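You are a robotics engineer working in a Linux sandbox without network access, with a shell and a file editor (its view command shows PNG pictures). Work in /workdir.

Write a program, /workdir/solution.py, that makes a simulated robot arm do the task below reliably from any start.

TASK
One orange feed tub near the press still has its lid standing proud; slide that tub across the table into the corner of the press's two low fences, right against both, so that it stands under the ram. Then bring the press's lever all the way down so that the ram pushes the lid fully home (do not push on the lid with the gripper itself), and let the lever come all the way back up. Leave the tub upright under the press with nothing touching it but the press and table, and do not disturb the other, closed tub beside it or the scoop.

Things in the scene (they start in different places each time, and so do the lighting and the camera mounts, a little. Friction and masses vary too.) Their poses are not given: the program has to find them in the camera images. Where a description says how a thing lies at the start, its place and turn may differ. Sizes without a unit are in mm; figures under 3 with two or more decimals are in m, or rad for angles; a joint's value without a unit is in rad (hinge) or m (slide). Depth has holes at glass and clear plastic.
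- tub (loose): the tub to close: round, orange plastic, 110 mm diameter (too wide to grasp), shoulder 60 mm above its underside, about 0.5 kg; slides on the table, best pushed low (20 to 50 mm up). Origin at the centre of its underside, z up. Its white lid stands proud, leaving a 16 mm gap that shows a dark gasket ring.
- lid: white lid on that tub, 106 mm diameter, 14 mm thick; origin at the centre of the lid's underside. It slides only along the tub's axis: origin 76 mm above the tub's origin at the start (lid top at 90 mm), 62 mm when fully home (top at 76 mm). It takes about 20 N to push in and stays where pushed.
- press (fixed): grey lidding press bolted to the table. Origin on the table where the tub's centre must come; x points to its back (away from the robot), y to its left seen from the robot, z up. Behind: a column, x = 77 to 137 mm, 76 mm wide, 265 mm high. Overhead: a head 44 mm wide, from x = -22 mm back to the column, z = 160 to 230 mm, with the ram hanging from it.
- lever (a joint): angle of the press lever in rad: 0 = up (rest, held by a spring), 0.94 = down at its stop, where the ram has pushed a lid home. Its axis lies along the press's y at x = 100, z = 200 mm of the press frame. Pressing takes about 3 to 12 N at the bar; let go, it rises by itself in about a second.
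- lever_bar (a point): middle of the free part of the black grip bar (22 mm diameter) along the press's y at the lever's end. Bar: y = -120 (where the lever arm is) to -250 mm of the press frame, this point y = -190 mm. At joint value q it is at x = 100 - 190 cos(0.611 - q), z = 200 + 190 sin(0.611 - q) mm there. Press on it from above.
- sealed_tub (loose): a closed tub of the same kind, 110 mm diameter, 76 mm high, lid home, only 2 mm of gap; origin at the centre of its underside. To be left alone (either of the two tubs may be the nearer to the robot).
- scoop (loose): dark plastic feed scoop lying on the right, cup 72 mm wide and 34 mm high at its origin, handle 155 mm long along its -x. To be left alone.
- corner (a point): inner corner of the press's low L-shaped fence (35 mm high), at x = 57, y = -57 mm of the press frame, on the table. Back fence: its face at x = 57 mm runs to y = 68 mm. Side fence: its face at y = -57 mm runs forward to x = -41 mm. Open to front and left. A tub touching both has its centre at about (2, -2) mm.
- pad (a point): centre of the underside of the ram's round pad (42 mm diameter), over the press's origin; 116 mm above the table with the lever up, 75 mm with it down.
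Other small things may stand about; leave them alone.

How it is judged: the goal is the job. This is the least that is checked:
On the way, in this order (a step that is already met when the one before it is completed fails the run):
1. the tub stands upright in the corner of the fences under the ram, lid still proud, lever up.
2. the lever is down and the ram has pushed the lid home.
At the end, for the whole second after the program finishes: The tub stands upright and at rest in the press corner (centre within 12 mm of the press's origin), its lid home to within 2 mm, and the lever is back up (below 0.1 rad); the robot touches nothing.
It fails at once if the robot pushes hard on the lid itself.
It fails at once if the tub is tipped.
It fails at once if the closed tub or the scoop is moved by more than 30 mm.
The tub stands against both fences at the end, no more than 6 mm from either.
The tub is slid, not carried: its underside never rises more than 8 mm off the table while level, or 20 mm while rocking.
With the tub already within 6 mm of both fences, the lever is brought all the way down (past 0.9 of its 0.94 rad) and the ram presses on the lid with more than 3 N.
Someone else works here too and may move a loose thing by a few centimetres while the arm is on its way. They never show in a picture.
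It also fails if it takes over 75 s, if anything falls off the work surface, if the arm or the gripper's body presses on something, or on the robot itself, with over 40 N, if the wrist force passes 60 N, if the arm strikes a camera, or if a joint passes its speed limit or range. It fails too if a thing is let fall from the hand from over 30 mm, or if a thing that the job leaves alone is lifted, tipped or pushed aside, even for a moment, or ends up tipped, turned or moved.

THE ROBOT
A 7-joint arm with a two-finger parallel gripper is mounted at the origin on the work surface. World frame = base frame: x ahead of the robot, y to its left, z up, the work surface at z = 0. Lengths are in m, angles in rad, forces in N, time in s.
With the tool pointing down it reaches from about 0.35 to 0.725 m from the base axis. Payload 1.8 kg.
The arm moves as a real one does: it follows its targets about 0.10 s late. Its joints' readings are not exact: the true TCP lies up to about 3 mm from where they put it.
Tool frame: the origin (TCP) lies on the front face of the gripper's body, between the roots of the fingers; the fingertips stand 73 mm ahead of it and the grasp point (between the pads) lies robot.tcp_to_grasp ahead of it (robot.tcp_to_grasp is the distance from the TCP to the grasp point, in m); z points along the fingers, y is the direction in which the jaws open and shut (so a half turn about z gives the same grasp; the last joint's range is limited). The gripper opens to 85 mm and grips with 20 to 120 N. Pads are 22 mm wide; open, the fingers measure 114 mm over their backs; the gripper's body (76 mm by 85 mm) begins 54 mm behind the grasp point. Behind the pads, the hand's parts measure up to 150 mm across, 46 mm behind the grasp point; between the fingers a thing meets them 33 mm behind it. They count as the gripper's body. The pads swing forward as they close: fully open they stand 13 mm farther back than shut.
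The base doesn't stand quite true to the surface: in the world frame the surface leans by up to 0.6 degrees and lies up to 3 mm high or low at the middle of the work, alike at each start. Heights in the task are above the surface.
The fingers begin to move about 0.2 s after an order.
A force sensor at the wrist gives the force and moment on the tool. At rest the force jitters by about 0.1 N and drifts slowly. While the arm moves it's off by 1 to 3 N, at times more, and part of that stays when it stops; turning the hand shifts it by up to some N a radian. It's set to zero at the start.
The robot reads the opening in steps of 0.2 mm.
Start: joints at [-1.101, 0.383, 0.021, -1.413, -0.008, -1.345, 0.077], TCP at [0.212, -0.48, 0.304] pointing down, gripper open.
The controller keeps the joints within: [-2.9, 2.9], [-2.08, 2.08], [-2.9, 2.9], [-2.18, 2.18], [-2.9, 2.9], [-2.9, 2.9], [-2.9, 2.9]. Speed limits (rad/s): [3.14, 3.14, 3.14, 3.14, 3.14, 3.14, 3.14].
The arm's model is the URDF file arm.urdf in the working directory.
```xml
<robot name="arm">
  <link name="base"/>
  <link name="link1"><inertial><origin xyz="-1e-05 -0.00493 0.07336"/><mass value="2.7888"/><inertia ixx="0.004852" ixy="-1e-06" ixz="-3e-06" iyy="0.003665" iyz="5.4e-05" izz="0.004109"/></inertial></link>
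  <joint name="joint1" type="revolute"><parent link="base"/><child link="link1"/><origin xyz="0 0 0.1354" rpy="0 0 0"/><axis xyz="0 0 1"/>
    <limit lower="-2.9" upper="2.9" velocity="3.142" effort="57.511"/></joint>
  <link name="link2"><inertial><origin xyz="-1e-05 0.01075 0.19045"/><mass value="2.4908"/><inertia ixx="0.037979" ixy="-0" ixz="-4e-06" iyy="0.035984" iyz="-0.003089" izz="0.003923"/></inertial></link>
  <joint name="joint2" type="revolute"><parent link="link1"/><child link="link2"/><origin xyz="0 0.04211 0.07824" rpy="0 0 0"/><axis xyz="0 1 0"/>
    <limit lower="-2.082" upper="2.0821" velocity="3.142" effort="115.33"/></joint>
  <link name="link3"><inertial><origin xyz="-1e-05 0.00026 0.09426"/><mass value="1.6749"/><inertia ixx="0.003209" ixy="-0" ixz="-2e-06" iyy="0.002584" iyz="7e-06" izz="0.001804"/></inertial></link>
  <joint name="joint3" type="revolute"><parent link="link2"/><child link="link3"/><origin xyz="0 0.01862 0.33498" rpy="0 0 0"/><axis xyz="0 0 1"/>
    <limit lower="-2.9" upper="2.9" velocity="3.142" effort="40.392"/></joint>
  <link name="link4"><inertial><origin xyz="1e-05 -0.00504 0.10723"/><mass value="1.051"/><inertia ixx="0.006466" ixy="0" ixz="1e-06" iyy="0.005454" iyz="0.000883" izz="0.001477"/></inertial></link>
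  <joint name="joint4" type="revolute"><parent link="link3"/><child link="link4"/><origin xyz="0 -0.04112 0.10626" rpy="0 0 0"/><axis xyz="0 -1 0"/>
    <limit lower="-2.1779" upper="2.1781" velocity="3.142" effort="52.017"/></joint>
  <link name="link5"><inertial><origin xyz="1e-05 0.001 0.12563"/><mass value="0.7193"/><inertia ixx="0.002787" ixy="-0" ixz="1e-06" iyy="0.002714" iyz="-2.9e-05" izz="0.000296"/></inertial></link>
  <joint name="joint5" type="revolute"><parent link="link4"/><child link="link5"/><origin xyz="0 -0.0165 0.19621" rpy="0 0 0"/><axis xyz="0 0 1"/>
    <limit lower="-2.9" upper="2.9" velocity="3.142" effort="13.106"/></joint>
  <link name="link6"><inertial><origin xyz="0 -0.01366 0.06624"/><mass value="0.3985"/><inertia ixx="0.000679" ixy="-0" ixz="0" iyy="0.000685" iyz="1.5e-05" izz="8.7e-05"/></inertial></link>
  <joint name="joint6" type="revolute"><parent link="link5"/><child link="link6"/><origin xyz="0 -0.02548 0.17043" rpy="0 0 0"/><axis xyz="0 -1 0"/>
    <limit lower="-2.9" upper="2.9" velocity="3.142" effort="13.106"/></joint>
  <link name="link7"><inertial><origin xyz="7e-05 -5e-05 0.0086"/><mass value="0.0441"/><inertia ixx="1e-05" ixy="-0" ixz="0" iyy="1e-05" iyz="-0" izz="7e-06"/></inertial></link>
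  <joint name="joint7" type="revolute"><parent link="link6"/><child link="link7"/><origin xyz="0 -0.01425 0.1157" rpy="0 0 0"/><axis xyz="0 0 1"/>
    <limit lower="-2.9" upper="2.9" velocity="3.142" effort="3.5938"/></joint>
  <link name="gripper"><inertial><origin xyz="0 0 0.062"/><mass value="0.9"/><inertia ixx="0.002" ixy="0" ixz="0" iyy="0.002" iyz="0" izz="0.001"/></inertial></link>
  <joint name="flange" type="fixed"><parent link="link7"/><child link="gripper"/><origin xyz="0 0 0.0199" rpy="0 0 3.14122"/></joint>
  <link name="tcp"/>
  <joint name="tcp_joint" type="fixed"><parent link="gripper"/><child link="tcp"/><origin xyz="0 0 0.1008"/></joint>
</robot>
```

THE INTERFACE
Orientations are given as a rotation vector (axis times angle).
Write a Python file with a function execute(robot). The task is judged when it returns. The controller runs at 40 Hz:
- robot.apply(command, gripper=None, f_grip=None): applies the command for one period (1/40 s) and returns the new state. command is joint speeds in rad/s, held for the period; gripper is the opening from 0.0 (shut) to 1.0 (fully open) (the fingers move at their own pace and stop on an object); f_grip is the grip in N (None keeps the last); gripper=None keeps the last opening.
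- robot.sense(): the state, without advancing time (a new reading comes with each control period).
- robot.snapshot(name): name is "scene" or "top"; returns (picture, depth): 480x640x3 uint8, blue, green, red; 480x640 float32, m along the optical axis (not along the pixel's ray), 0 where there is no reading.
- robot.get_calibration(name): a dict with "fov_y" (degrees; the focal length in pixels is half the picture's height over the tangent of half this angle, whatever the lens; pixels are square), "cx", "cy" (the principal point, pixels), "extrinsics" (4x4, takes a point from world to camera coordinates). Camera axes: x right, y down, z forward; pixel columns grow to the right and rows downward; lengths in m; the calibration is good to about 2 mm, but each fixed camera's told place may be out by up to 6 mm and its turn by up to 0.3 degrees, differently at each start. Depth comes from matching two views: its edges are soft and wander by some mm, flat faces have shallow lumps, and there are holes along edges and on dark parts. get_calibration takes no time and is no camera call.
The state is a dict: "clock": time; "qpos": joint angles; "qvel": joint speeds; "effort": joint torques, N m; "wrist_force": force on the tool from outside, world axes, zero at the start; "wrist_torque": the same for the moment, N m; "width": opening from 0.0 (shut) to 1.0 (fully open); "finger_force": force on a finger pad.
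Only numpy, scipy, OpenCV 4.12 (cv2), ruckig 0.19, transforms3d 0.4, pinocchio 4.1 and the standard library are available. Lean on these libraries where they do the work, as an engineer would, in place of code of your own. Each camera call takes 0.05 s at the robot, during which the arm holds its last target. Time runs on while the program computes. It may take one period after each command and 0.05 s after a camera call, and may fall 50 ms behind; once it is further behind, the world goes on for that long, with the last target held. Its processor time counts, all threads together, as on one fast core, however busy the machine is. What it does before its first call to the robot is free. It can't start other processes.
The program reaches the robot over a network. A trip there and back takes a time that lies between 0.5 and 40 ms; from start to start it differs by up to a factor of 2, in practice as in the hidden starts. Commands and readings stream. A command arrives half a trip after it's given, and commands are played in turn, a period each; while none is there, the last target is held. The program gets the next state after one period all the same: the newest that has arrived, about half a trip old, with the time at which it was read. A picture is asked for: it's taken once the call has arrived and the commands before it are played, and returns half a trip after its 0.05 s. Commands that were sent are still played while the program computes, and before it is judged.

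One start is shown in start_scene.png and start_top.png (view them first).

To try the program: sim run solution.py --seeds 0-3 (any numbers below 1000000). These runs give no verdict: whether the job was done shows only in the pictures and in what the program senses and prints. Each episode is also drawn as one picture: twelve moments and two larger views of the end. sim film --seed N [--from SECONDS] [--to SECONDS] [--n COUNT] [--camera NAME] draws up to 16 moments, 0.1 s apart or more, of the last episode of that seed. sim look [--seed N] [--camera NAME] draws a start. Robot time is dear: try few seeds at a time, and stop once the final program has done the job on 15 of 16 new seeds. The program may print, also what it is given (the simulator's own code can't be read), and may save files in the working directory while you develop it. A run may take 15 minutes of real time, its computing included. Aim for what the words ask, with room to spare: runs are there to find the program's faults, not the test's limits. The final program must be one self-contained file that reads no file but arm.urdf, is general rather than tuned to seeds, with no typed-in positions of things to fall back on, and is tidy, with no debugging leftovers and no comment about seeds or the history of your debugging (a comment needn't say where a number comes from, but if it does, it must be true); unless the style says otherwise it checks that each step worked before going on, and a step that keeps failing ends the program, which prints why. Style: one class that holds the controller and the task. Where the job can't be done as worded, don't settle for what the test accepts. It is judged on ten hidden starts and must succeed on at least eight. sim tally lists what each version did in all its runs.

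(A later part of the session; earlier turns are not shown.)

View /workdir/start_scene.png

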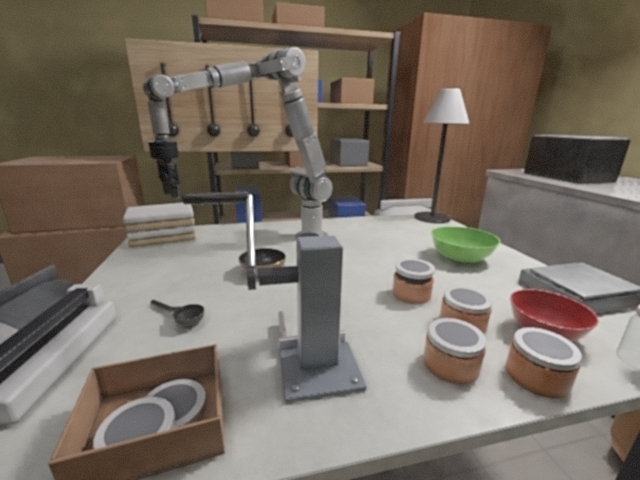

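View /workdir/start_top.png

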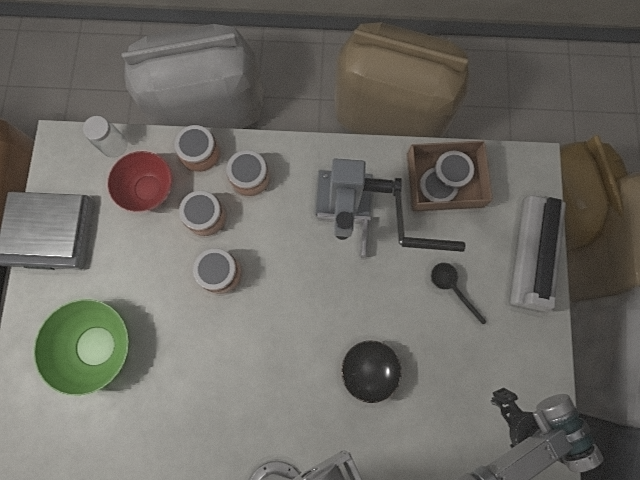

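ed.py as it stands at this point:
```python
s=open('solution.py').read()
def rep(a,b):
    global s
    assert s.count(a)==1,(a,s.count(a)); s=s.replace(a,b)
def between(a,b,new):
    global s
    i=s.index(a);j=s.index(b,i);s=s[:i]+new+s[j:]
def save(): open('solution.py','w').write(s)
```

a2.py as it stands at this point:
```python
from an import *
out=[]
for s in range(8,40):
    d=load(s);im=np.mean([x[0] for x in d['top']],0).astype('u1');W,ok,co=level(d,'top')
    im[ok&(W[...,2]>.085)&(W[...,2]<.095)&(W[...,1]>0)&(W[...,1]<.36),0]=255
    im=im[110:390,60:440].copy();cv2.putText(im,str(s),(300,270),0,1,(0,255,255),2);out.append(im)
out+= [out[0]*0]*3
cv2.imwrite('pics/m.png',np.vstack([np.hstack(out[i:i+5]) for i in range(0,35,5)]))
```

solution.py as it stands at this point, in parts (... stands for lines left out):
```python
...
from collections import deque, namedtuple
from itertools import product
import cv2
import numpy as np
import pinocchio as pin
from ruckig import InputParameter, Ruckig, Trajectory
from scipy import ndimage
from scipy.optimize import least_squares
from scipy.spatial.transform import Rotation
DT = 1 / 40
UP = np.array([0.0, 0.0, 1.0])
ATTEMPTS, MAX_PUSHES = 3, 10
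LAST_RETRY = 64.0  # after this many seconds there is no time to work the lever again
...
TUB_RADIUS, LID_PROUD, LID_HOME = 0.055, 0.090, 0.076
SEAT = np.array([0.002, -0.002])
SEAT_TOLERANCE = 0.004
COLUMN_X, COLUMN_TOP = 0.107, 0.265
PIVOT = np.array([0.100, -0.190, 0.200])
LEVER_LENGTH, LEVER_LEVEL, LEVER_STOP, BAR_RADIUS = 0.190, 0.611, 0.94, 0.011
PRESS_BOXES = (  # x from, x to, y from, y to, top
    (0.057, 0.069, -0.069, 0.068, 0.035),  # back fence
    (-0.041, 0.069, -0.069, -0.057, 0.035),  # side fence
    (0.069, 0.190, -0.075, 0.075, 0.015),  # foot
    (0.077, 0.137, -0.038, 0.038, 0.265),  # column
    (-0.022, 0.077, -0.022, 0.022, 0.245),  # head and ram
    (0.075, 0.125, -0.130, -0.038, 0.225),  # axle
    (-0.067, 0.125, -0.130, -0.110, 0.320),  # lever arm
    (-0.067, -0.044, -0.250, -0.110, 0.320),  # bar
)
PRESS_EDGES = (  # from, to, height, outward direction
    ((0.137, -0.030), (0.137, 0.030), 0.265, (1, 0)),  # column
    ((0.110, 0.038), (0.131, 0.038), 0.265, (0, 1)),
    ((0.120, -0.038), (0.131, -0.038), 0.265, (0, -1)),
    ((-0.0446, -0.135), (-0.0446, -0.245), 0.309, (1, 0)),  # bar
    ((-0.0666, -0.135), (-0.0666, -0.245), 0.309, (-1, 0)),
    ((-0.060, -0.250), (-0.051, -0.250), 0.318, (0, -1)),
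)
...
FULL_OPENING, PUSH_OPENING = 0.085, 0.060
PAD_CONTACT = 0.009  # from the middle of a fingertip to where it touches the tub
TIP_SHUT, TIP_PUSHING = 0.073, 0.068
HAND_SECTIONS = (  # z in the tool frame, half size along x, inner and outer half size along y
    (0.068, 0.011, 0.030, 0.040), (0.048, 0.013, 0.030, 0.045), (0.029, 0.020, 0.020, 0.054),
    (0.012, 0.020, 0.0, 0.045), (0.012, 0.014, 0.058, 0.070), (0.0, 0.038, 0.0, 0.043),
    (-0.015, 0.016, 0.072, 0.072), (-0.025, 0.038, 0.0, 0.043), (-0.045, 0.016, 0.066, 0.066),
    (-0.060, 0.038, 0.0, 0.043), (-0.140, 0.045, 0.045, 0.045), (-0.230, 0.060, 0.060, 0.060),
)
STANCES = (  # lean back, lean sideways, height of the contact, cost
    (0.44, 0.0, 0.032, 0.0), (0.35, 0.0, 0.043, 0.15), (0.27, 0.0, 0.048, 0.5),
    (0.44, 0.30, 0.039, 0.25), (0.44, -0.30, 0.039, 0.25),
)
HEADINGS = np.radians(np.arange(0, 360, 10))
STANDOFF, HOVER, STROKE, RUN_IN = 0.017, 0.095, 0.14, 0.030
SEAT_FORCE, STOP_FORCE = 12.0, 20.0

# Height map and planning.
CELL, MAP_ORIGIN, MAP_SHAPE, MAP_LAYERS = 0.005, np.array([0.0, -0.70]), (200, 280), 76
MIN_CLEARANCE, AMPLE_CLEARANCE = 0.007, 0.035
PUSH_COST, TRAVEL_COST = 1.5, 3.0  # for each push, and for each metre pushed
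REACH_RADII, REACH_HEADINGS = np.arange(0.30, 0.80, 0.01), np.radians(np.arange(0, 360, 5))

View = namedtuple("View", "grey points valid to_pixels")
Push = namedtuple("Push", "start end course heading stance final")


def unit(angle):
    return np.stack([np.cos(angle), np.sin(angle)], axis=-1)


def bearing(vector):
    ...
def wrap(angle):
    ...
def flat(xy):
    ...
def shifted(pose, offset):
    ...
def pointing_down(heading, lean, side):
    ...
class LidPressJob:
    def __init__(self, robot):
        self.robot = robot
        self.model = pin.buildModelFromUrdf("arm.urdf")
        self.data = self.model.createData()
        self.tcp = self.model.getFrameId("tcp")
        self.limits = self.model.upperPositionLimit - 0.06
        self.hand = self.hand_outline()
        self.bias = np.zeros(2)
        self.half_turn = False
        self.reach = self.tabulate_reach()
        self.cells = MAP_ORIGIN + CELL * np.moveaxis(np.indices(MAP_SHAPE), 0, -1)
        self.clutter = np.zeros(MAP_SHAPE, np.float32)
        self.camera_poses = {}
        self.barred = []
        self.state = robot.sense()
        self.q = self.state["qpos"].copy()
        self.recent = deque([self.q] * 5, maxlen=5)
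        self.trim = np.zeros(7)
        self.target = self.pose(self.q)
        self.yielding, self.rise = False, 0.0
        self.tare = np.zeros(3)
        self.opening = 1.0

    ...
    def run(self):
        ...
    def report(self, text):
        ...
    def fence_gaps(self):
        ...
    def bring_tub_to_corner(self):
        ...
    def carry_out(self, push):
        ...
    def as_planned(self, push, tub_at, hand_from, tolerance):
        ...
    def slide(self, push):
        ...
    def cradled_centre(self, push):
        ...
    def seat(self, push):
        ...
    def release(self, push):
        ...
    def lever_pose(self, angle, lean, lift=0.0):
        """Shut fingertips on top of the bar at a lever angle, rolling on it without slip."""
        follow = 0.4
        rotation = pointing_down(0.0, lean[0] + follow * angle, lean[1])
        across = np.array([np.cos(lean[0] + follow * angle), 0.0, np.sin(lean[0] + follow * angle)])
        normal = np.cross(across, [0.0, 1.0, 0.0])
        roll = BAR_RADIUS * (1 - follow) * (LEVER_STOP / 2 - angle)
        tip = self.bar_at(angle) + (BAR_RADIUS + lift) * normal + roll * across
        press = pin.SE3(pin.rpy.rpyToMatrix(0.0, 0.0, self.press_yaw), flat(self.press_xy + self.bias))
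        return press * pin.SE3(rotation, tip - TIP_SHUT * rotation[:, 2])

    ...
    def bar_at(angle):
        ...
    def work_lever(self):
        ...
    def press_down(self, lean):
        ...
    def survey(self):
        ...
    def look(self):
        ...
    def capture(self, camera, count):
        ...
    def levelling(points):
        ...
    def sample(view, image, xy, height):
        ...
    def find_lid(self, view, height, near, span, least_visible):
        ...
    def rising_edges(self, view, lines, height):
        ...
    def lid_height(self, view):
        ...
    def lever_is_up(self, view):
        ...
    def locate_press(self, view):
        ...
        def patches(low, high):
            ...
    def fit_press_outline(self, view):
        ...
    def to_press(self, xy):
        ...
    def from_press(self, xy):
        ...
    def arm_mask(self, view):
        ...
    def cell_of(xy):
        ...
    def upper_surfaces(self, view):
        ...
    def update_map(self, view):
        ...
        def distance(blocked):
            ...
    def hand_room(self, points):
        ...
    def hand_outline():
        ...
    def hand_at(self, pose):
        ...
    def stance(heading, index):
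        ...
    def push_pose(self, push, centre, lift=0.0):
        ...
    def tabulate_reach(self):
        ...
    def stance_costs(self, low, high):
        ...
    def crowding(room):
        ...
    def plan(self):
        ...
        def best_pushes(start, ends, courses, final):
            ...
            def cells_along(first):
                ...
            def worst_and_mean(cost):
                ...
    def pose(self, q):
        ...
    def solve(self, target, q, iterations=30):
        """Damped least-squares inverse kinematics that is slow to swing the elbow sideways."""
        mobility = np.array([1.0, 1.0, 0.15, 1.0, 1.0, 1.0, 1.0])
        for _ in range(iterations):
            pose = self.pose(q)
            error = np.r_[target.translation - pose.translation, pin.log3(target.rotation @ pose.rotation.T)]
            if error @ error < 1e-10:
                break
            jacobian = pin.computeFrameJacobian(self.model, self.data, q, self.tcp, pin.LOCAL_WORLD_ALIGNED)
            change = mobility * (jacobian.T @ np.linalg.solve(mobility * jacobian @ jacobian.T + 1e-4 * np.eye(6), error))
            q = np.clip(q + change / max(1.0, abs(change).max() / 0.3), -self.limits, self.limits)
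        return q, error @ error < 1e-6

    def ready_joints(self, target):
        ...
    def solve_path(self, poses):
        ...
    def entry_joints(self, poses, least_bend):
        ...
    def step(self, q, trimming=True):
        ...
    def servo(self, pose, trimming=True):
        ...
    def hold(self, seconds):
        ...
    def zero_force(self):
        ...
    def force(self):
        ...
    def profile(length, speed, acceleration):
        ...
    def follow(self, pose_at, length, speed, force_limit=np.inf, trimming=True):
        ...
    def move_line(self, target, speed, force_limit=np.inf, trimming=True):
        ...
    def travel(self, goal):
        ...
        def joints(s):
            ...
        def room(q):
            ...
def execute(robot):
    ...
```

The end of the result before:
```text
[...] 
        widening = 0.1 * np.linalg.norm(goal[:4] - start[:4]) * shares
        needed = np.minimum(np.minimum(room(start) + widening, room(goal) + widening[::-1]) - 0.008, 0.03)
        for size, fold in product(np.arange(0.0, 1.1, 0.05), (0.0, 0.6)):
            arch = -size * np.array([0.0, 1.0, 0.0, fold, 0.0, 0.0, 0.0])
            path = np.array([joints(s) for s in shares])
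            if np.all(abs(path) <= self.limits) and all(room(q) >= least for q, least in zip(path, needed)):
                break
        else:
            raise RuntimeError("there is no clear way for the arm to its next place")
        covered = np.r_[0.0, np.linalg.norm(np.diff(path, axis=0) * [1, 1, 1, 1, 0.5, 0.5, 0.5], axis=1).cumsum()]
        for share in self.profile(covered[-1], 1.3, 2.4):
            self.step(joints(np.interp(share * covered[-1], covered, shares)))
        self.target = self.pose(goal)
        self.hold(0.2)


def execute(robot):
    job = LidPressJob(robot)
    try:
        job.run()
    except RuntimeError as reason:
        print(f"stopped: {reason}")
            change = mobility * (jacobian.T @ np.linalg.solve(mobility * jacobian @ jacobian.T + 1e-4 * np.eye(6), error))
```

```bash
cd /workdir; python3 - <<'E'
from ed import *
rep("""            change = mobility * (jacobian.T @ np.linalg.solve(mobility * jacobian @ jacobian.T + 1e-4 * np.eye(6), error))
""","""            weighted = mobility * jacobian
            change = weighted.T @ np.linalg.solve(weighted @ jacobian.T + 1e-4 * np.eye(6), error)
""")
rep("STANDOFF, HOVER, STROKE, RUN_IN = 0.017, 0.095, 0.14, 0.030\n","""STANDOFF = 0.017  # the hand comes down and goes up this far behind the tub
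HOVER = 0.095  # lift of the hand between pushes
STROKE = 0.14  # longest push between two looks
RUN_IN = 0.030  # last stretch into the corner, made slowly
""")
rep("""Push = namedtuple(""","""# A push moves the tub along `course`; the hand faces `heading`; a `final` push ends in the corner.
Push = namedtuple(""")
rep("        follow = 0.4\n","        follow = 0.4  # share of the lever's turn that the hand makes with it\n")
rep("        self.barred = []\n","        self.barred = []  # stances and headings that proved out of reach for the next push\n")
save()
E
sed -n 326,535p solution.py
cat > ev.py <<'E'
import sys,glob,subprocess,cv2,numpy as np,os
o=[]
for s in sys.argv[1:]:
    subprocess.run(['sim','look','--seed',s,'--camera','top'],capture_output=True)
    a=cv2.imread(f'pics/look_{s}.png',0);f=max(glob.glob(f'pics/film_*_{s}.png'),key=os.path.getmtime)
    F=cv2.imread(f);b=cv2.resize(cv2.cvtColor(F[675:1125,:600],cv2.COLOR_BGR2GRAY),(640,480),interpolation=cv2.INTER_CUBIC)
    im=np.clip(np.dstack([b,b,a])[100:440,40:520]*1.4,0,255).astype('u1');cv2.putText(im,s,(5,20),0,.7,(0,255,255),2)
    o.append(np.vstack([im,F[675+130:675+390,600+100:600+580]]))
cv2.imwrite('pics/m.png',np.vstack([np.hstack(o[i:i+4]) for i in range(0,len(o),4)]))
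E
sim run solution.py --seeds 100-103; python3 ev.py 100 101 102 103
```

View /workdir/pics/m.png

```text
            self.bias = (second - self.tub) / 2

    def look(self):
        """Stand still, find the tub again and bring the map up to date."""
        for _ in range(ATTEMPTS):
            self.hold(0.2)
            view = self.capture("top", 2)
            for height, expected, span in ((self.lid_top, self.tub, 0.2), (LID_HOME, self.from_press(SEAT), 0.02)):
                centre = self.find_lid(view, height, expected, span, 0.25)
                if centre is not None:
                    self.tub, self.lid_top = centre, height
                    self.update_map(view)
                    return view
        raise RuntimeError("the tub is no longer in sight")

    def capture(self, camera, count):
        """Average some snapshots into a grey picture and points in the table's frame."""
        pictures, depths = zip(*(self.robot.snapshot(camera) for _ in range(count)))
        grey = np.mean([cv2.cvtColor(p, cv2.COLOR_BGR2GRAY) for p in pictures], axis=0, dtype=np.float32)
        depth = cv2.medianBlur(sum(depths) / np.maximum(sum(d > 0 for d in depths), 1).astype(np.float32), 3)
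        calibration = self.robot.get_calibration(camera)
        focal = depth.shape[0] / 2 / np.tan(np.radians(calibration["fov_y"]) / 2)
        lens = np.array([[focal, 0, calibration["cx"]], [0, focal, calibration["cy"]], [0, 0, 1]])
        rows, columns = np.indices(depth.shape, dtype=np.float32)
        local = np.dstack([(columns - lens[0, 2]) / focal * depth, (rows - lens[1, 2]) / focal * depth, depth])
        if camera not in self.camera_poses:
            told = np.linalg.inv(calibration["extrinsics"])
            self.camera_poses[camera] = self.levelling(cv2.transform(local, told[:3])[::4, ::4]) @ told
        pose = self.camera_poses[camera]
        return View(grey, cv2.transform(local, pose[:3]), depth > 0, lens @ np.linalg.inv(pose)[:3])

    @staticmethod
    def levelling(points):
        """Transform that puts the table among these points at z = 0."""
        radius = np.hypot(points[..., 0], points[..., 1])
        points = points[(abs(points[..., 2]) < 0.025) & (radius > 0.3) & (radius < 0.85)].astype(float)
        middle = points[:, :2].mean(axis=0)
        design = np.c_[points[:, :2] - middle, np.ones(len(points))]
        plane = np.array([0.0, 0.0, np.median(points[:, 2])])
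        for band in (0.010, 0.006, 0.004, 0.004):
            on = abs(design @ plane - points[:, 2]) < band
            plane = np.linalg.lstsq(design[on], points[on, 2], rcond=None)[0]
        rotation = Rotation.from_rotvec([-plane[1], plane[0], 0.0]).as_matrix()
        return pin.SE3(rotation, flat(middle) - rotation @ [*middle, plane[2]]).homogeneous

    @staticmethod
    def sample(view, image, xy, height):
        """An image's values where a 2-d array of places at one height appears in it."""
        pixels = cv2.perspectiveTransform(xy.astype(np.float32), view.to_pixels[:, [0, 1, 3]]
                                          + np.outer(view.to_pixels[:, 2], [0, 0, height]))
        return cv2.remap(image, pixels, None, cv2.INTER_LINEAR)

    def find_lid(self, view, height, near, span, least_visible):
        """Centre of a lid with its top at `height`, within `span` of `near`, or None."""
        step, rim = 0.003, 23
        half = int(span / step) + rim
        places = near + step * np.moveaxis(np.mgrid[-half:half + 1, -half:half + 1], 0, -1)
        level = (view.valid & (abs(view.points[..., 2] - height) < 0.006)).astype(np.float32)
        lower = (view.valid & (view.points[..., 2] < height - 0.009)).astype(np.float32)
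        on, below = (self.sample(view, mask, places, height) for mask in (level, lower))
        radius = step * np.hypot(*np.mgrid[-rim:rim + 1, -rim:rim + 1])
        disc, ring = np.float32(radius < 0.050), np.float32((radius > 0.056) & (radius < 0.068))
        score = (cv2.matchTemplate(on - below, disc, cv2.TM_CCORR)
                 - cv2.matchTemplate(on, ring, cv2.TM_CCORR)) / disc.sum()
        if score.max() < least_visible:
            return None
        row, column = np.unravel_index(score.argmax(), score.shape)
        centre = places[row + rim, column + rim]
        # Depth edges are soft: refine on the edge between the lid's dark middle and white border.
        spokes, radii = unit(np.linspace(0, 2 * np.pi, 72, endpoint=False)), np.arange(0.026, 0.050, 0.0005)
        for _ in range(2):
            places = centre + spokes[:, None] * radii[:, None]
            seen = self.sample(view, level, places, height)[:, 8:-12].min(axis=1) > 0.5
            if seen.sum() < 18:
                break
            edge = self.rising_edges(view, places[seen], height)
            centre = least_squares(lambda p: np.linalg.norm(edge - p[:2], axis=1) - p[2], [*centre, radii.mean()],
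                                   loss="cauchy", f_scale=0.001).x[:2]
        return centre

    def rising_edges(self, view, lines, height):
        """On each line of places, the place where the picture brightens most steeply."""
        rise = ndimage.gaussian_filter1d(self.sample(view, view.grey, lines, height), 3, order=1, mode="nearest")
        return lines[np.arange(len(lines)), rise.argmax(axis=1)]

    def lid_height(self, view):
        heights = view.points[view.valid & (np.linalg.norm(view.points[..., :2] - self.tub, axis=-1) < 0.046), 2]
        return np.median(heights[abs(heights - (LID_HOME + LID_PROUD) / 2) < 0.02])

    def lever_is_up(self, view):
        bar = self.bar_at(0.0)
        points = self.to_press(view.points[view.valid & (abs(view.points[..., 2] - bar[2] - 0.005) < 0.015)][:, :2])
        return np.sum((abs(points[:, 0] - bar[0]) < 0.02) & (abs(points[:, 1] - bar[1]) < 0.08)) > 20

    def locate_press(self, view):
        """Pair the column's top with the lever's bar, then refine on their outlines."""
        def patches(low, high):
            mask = view.valid & (view.points[..., 2] > low) & (view.points[..., 2] < high) & ~on_arm
            labels, count = ndimage.label(mask)
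            return [view.points[labels == i, :2].astype(float)
                    for i in np.flatnonzero(np.bincount(labels.ravel())[1:] > 100) + 1]

        on_arm = self.arm_mask(view)
        bar = self.bar_at(0.0)
        spacing = np.array([bar[0] - COLUMN_X, bar[1] + 0.005])
        pairs = [(top.mean(axis=0), rod) for top in patches(COLUMN_TOP - 0.010, COLUMN_TOP + 0.012)
                 for rod in patches(bar[2] - 0.006, bar[2] + 0.022)]
        misfit = [abs(np.linalg.norm(rod.mean(axis=0) - top) - np.linalg.norm(spacing)) for top, rod in pairs]
        if not pairs or min(misfit) > 0.025:
            raise RuntimeError("the press is not in sight")
        top, rod = pairs[np.argmin(misfit)]
        self.press_yaw = wrap(bearing(rod.mean(axis=0) - top) - bearing(spacing))
        self.press_xy = top - COLUMN_X * unit(self.press_yaw)
        for _ in range(2):
            self.fit_press_outline(view)
        local = self.to_press(self.cells)
        self.press_heights = np.zeros(MAP_SHAPE, np.float32)
        fences = np.zeros(MAP_SHAPE, bool)
        for x0, x1, y0, y1, height in PRESS_BOXES:
            inside = (local[..., 0] > x0) & (local[..., 0] < x1) & (local[..., 1] > y0) & (local[..., 1] < y1)
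            self.press_heights[inside] = np.maximum(self.press_heights[inside], height)
            fences |= inside & (height < LID_HOME)
        self.fence_room = CELL * ndimage.distance_transform_edt(~fences) - TUB_RADIUS
        self.press_distance = CELL * ndimage.distance_transform_edt(self.press_heights == 0)

    def fit_press_outline(self, view):
        """Shift and turn the press onto the edges that its dark parts make against the table."""
        rows, misses = [], []
        for first, last, height, outward in PRESS_EDGES:
            model, outward = np.linspace(first, last, 12), np.array(outward)
            lines = self.from_press(model[:, None] + np.arange(-0.008, 0.008, 0.0005)[:, None] * outward)
            misses.append((self.to_press(self.rising_edges(view, lines, height)) - model) @ outward)
            rows.append(np.c_[np.tile(outward, (12, 1)), model @ [outward[1], -outward[0]]])
        rows, misses = np.vstack(rows), np.concatenate(misses)
        change = least_squares(lambda p: rows @ p - misses, np.zeros(3), loss="soft_l1", f_scale=0.001).x
        self.press_xy, self.press_yaw = self.from_press(change[:2]), self.press_yaw + change[2]

    def to_press(self, xy):
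        return (xy - self.press_xy) @ unit(self.press_yaw + np.array([0, np.pi / 2])).T

    def from_press(self, xy):
        return self.press_xy + xy @ unit(self.press_yaw + np.array([0, np.pi / 2]))

    def arm_mask(self, view):
        """Pixels that may show the robot itself."""
        tip = self.pose(self.state["qpos"]).act(0.01 * UP)
        chain = [np.zeros(3), *(self.data.oMi[j].translation for j in (2, 4, 6)), tip]
        raised = view.valid & (view.points[..., 2] > 0.012)
        points = view.points[raised]
        close = np.zeros(len(points), bool)
        for a, b, radius in zip(chain, chain[1:], (0.14, 0.14, 0.12, 0.09)):
            along = np.clip((points - a) @ (b - a) / ((b - a) @ (b - a)), 0, 1)
            close |= np.linalg.norm(points - a - np.outer(along, b - a), axis=1) < radius
        mask = np.zeros(raised.shape, np.uint8)
        mask[raised] = close
        return cv2.dilate(mask, np.ones((9, 9), np.uint8)) > 0

    @staticmethod
    def cell_of(xy):
        return np.clip(np.rint((xy - MAP_ORIGIN) / CELL).astype(int), 0, np.array(MAP_SHAPE) - 1)

    def upper_surfaces(self, view):
        """Points on top of the table and of what stands on it, with the faults of the depth put right."""
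        # Pixels on the flank of a step hang in mid-air: keep only its upper side.
        z = np.where(view.valid, view.points[..., 2], 0)
        below_top = cv2.dilate(z, np.ones((5, 5))) - z
        kept = view.valid & (z > -0.02) & (below_top < 0.018) & (cv2.dilate(z, np.ones((11, 11))) < z + 0.1)
        kept &= ~self.arm_mask(view)
        # Thin rims read too low: lift them along their rays to the top of the thing they belong to.
        labels, count = ndimage.label(kept & (z > 0.03))
        tops = np.zeros(count + 1)
        np.maximum.at(tops, labels[labels > 0], z[labels > 0])
        rim = (labels > 0) & (below_top < 0.005) & (cv2.morphologyEx(z, cv2.MORPH_TOPHAT, np.ones((9, 9))) > 0.012)
        rays = self.camera_poses["top"][:3, 3] - view.points[rim]
        lift = np.clip(tops[labels[rim]] - 0.002 - z[rim], 0.0, 0.025)
        return np.vstack([view.points[kept], view.points[rim] + rays * (lift / rays[:, 2])[:, None]])

    def update_map(self, view):
        """Refresh the heights of whatever is in sight, and the free room around them."""
        points = self.upper_surfaces(view)
        seen = np.full(MAP_SHAPE, -1, np.float32)
        np.maximum.at(seen, tuple(self.cell_of(points[:, :2]).T), points[:, 2])
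        self.clutter = np.where(seen > -1, seen, self.clutter)
        own = np.linalg.norm(self.cells - self.tub, axis=-1) < TUB_RADIUS + 0.012
        self.clutter[own | (self.press_distance < 0.018) | (self.clutter < 0.015)] = 0

        def distance(blocked):
            return CELL * cv2.distanceTransform(np.uint8(~blocked), cv2.DIST_L2, 5)

        self.tub_room = distance(self.clutter > 0) - TUB_RADIUS
        heights = np.maximum(self.clutter, self.press_heights)
        squared = np.stack([np.minimum(distance(heights > CELL * layer), AMPLE_CLEARANCE) ** 2
                            for layer in range(MAP_LAYERS)])
        room = squared.copy()
        for rise in range(1, int(AMPLE_CLEARANCE / CELL)):
            np.minimum(room[rise:], squared[:-rise] + np.float32((CELL * rise) ** 2), out=room[rise:])
        self.room = np.sqrt(room)

    def hand_room(self, points):
        layers = np.clip(np.rint(points[:, 2] / CELL).astype(int), 0, MAP_LAYERS - 1)
        return self.room[(layers, *self.cell_of(points[:, :2]).T)].min()

    # ------------------------------------------------------------------ push planning

    @staticmethod
    def hand_outline():
        return np.unique([(x * half_x, side * y, z) for z, half_x, inner, outer in HAND_SECTIONS
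                          for y in np.linspace(inner, outer, int(np.ceil((outer - inner) / 0.023)) + 1)
                          for x, side in product((-1, 1), (-1, 1))], axis=0)

seed 100: ran (30.19 s, 1.06 s of it while the program computed)
  peaks (forces smoothed over 0.04 s; joint_speed as a share of its limit): {'wrist_N': 21.49, 'joint_speed': 0.41}
  printed:
     15.6 s  leaned the tub into the corner with 11.4 N
     17.7 s  gaps to the fences [-0.5  0. ] mm
     28.7 s  lever stopped at 0.96 rad, lid top at 76.4 mm
     28.7 s  done: the lid is home and the lever is back up
seed 101: ran (44.42 s, 2.38 s of it while the program computed)
  peaks (forces smoothed over 0.04 s; joint_speed as a share of its limit): {'wrist_N': 22.21, 'joint_speed': 0.53}
  printed:
      9.0 s  gaps to the fences [-92.7 284.4] mm
     19.0 s  gaps to the fences [37.  72.8] mm
     29.6 s  leaned the tub into the corner with 12.5 N
     31.8 s  gaps to the fences [-0.9 -0.3] mm
     42.9 s  lever stopped at 0.96 rad, lid top at 76.7 mm
     42.9 s  done: the lid is home and the lever is back up
seed 102: ran (36.59 s, 1.57 s of it while the program computed)
  peaks (forces smoothed over 0.04 s; joint_speed as a share of its limit): {'wrist_N': 22.37, 'joint_speed': 0.46}; upsets: ['tub was moved 26 mm at 2.6 s']
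  printed:
      3.4 s  the tub is not where it was expected
     12.8 s  gaps to the fences [20.8 23.4] mm
     21.8 s  leaned the tub into the corner with 12.3 N
     24.0 s  gaps to the fences [-1.1  0.2] mm
     35.1 s  lever stopped at 0.96 rad, lid top at 76.6 mm
     35.1 s  done: the lid is home and the lever is back up
seed 103: ran (30.35 s, 1.32 s of it while the program computed)
  peaks (forces smoothed over 0.04 s; joint_speed as a share of its limit): {'wrist_N': 21.55, 'joint_speed': 0.4}; upsets: ['tub was moved 18 mm at 2.0 s']
  printed:
      3.2 s  the tub is not where it was expected
     15.6 s  leaned the tub into the corner with 12.3 N
     17.7 s  gaps to the fences [-0.9 -0. ] mm
     28.8 s  lever stopped at 0.96 rad, lid top at 77.4 mm
     28.8 s  done: the lid is home and the lever is back up
seed 100 drawn, picture: /workdir/pics/film_56_100.png
seed 101 drawn, picture: /workdir/pics/film_56_101.png
seed 102 drawn, picture: /workdir/pics/film_56_102.png
seed 103 drawn, picture: /workdir/pics/film_56_103.png
4 run
[ WARN:0@0.254] global loadsave.cpp:275 findDecoder imread_('pics/look_100.png'): can't open/read file: check file path/integrity
Traceback (most recent call last):
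  File "/workdir/ev.py", line 7, in <module>
    im=np.clip(np.dstack([b,b,a])[100:440,40:520]*1.4,0,255).astype('u1');cv2.putText(im,s,(5,20),0,.7,(0,255,255),2)
               ~~~~~~~~~^^^^^^^^^
ValueError: all the input array dimensions except for the concatenation axis must match exactly, but along dimension 0, the array at index 0 has size 480 and the array at index 2 has size 1
```

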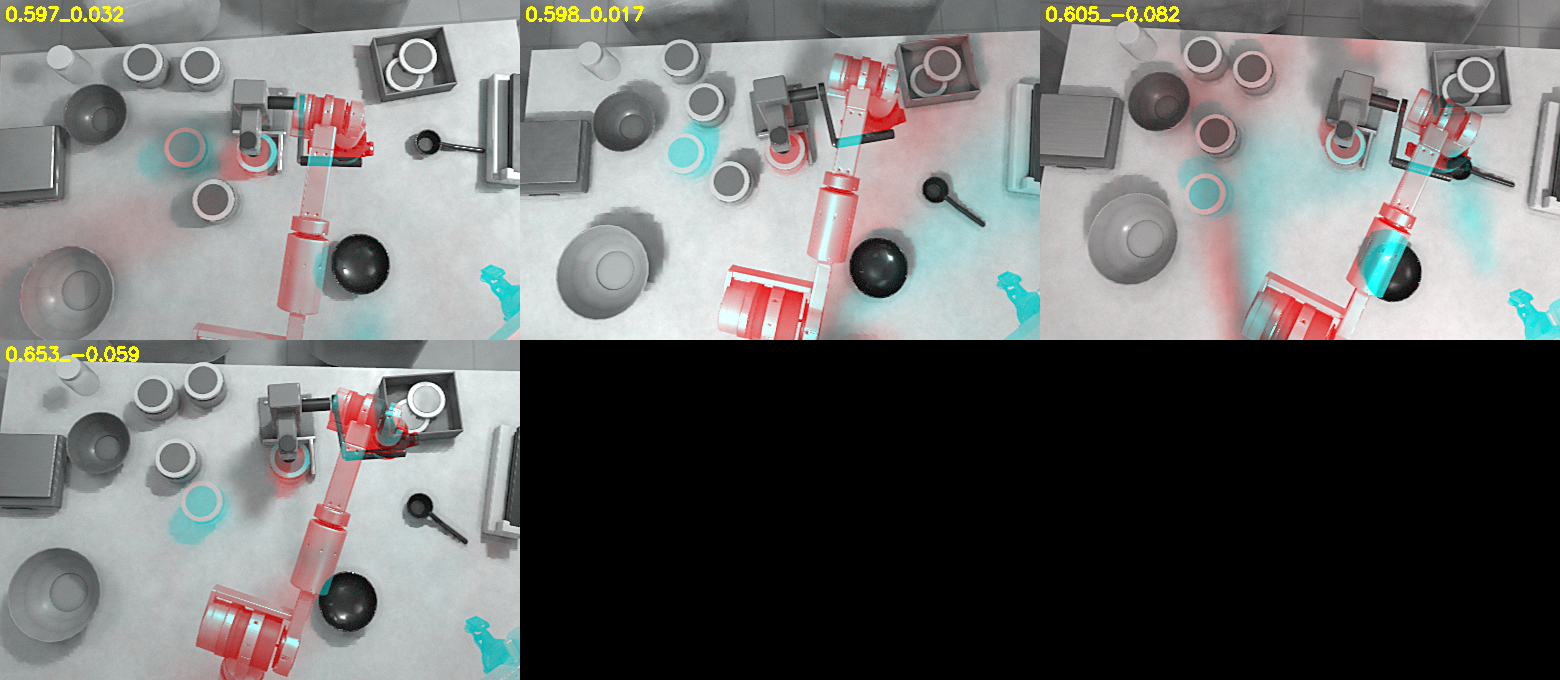

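```bash
cd /workdir; python3 - <<'E'
t=open('ev.py').read()
t=t.replace("subprocess.run(['sim','look','--seed',s,'--camera','top'],capture_output=True)","p=subprocess.run(['sim','look','--seed',s,'--camera','top'],capture_output=True,text=True).stdout.split()[-1]").replace("f'pics/look_{s}.png'","p")
open('ev.py','w').write(t)
E
sim run solution.py --seeds 104-107 | grep -v drawn; python3 ev.py $(seq 100 107)
```

View /workdir/pics/m.png

```text
seed 104: ran (30.88 s, 1.09 s of it while the program computed)
  peaks (forces smoothed over 0.04 s; joint_speed as a share of its limit): {'wrist_N': 21.83, 'joint_speed': 0.42}
  printed:
     16.2 s  leaned the tub into the corner with 11.3 N
     18.4 s  gaps to the fences [-0.6  0. ] mm
     29.4 s  lever stopped at 0.96 rad, lid top at 77.0 mm
     29.4 s  done: the lid is home and the lever is back up
seed 105: ran (12.96 s, 1.8 s of it while the program computed)
  peaks (forces smoothed over 0.04 s; joint_speed as a share of its limit): {'wrist_N': 5.97, 'joint_speed': 0.41}; upsets: ['tub was moved 29 mm at 3.1 s']
  printed:
      3.8 s  the tub is not where it was expected
      5.2 s  something is in the way
     11.5 s  gaps to the fences [-41.1 231.1] mm
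    stopped: no way to the corner leaves the other things untouched
seed 106: ran (28.56 s, 1.15 s of it while the program computed)
  peaks (forces smoothed over 0.04 s; joint_speed as a share of its limit): {'wrist_N': 22.64, 'joint_speed': 0.4}
  printed:
     13.9 s  leaned the tub into the corner with 12.1 N
     16.0 s  gaps to the fences [-0.5 -0.8] mm
     27.1 s  lever stopped at 0.95 rad, lid top at 76.5 mm
     27.1 s  done: the lid is home and the lever is back up
seed 107: ran (42.23 s, 2.23 s of it while the program computed)
  peaks (forces smoothed over 0.04 s; joint_speed as a share of its limit): {'wrist_N': 21.44, 'joint_speed': 0.4}
  printed:
      8.9 s  gaps to the fences [-10.5 262.8] mm
     19.1 s  gaps to the fences [18.1 24.3] mm
     27.5 s  leaned the tub into the corner with 10.0 N
     29.6 s  gaps to the fences [-0.3 -0.5] mm
     40.7 s  lever stopped at 0.96 rad, lid top at 76.8 mm
     40.7 s  done: the lid is home and the lever is back up
4 run
```

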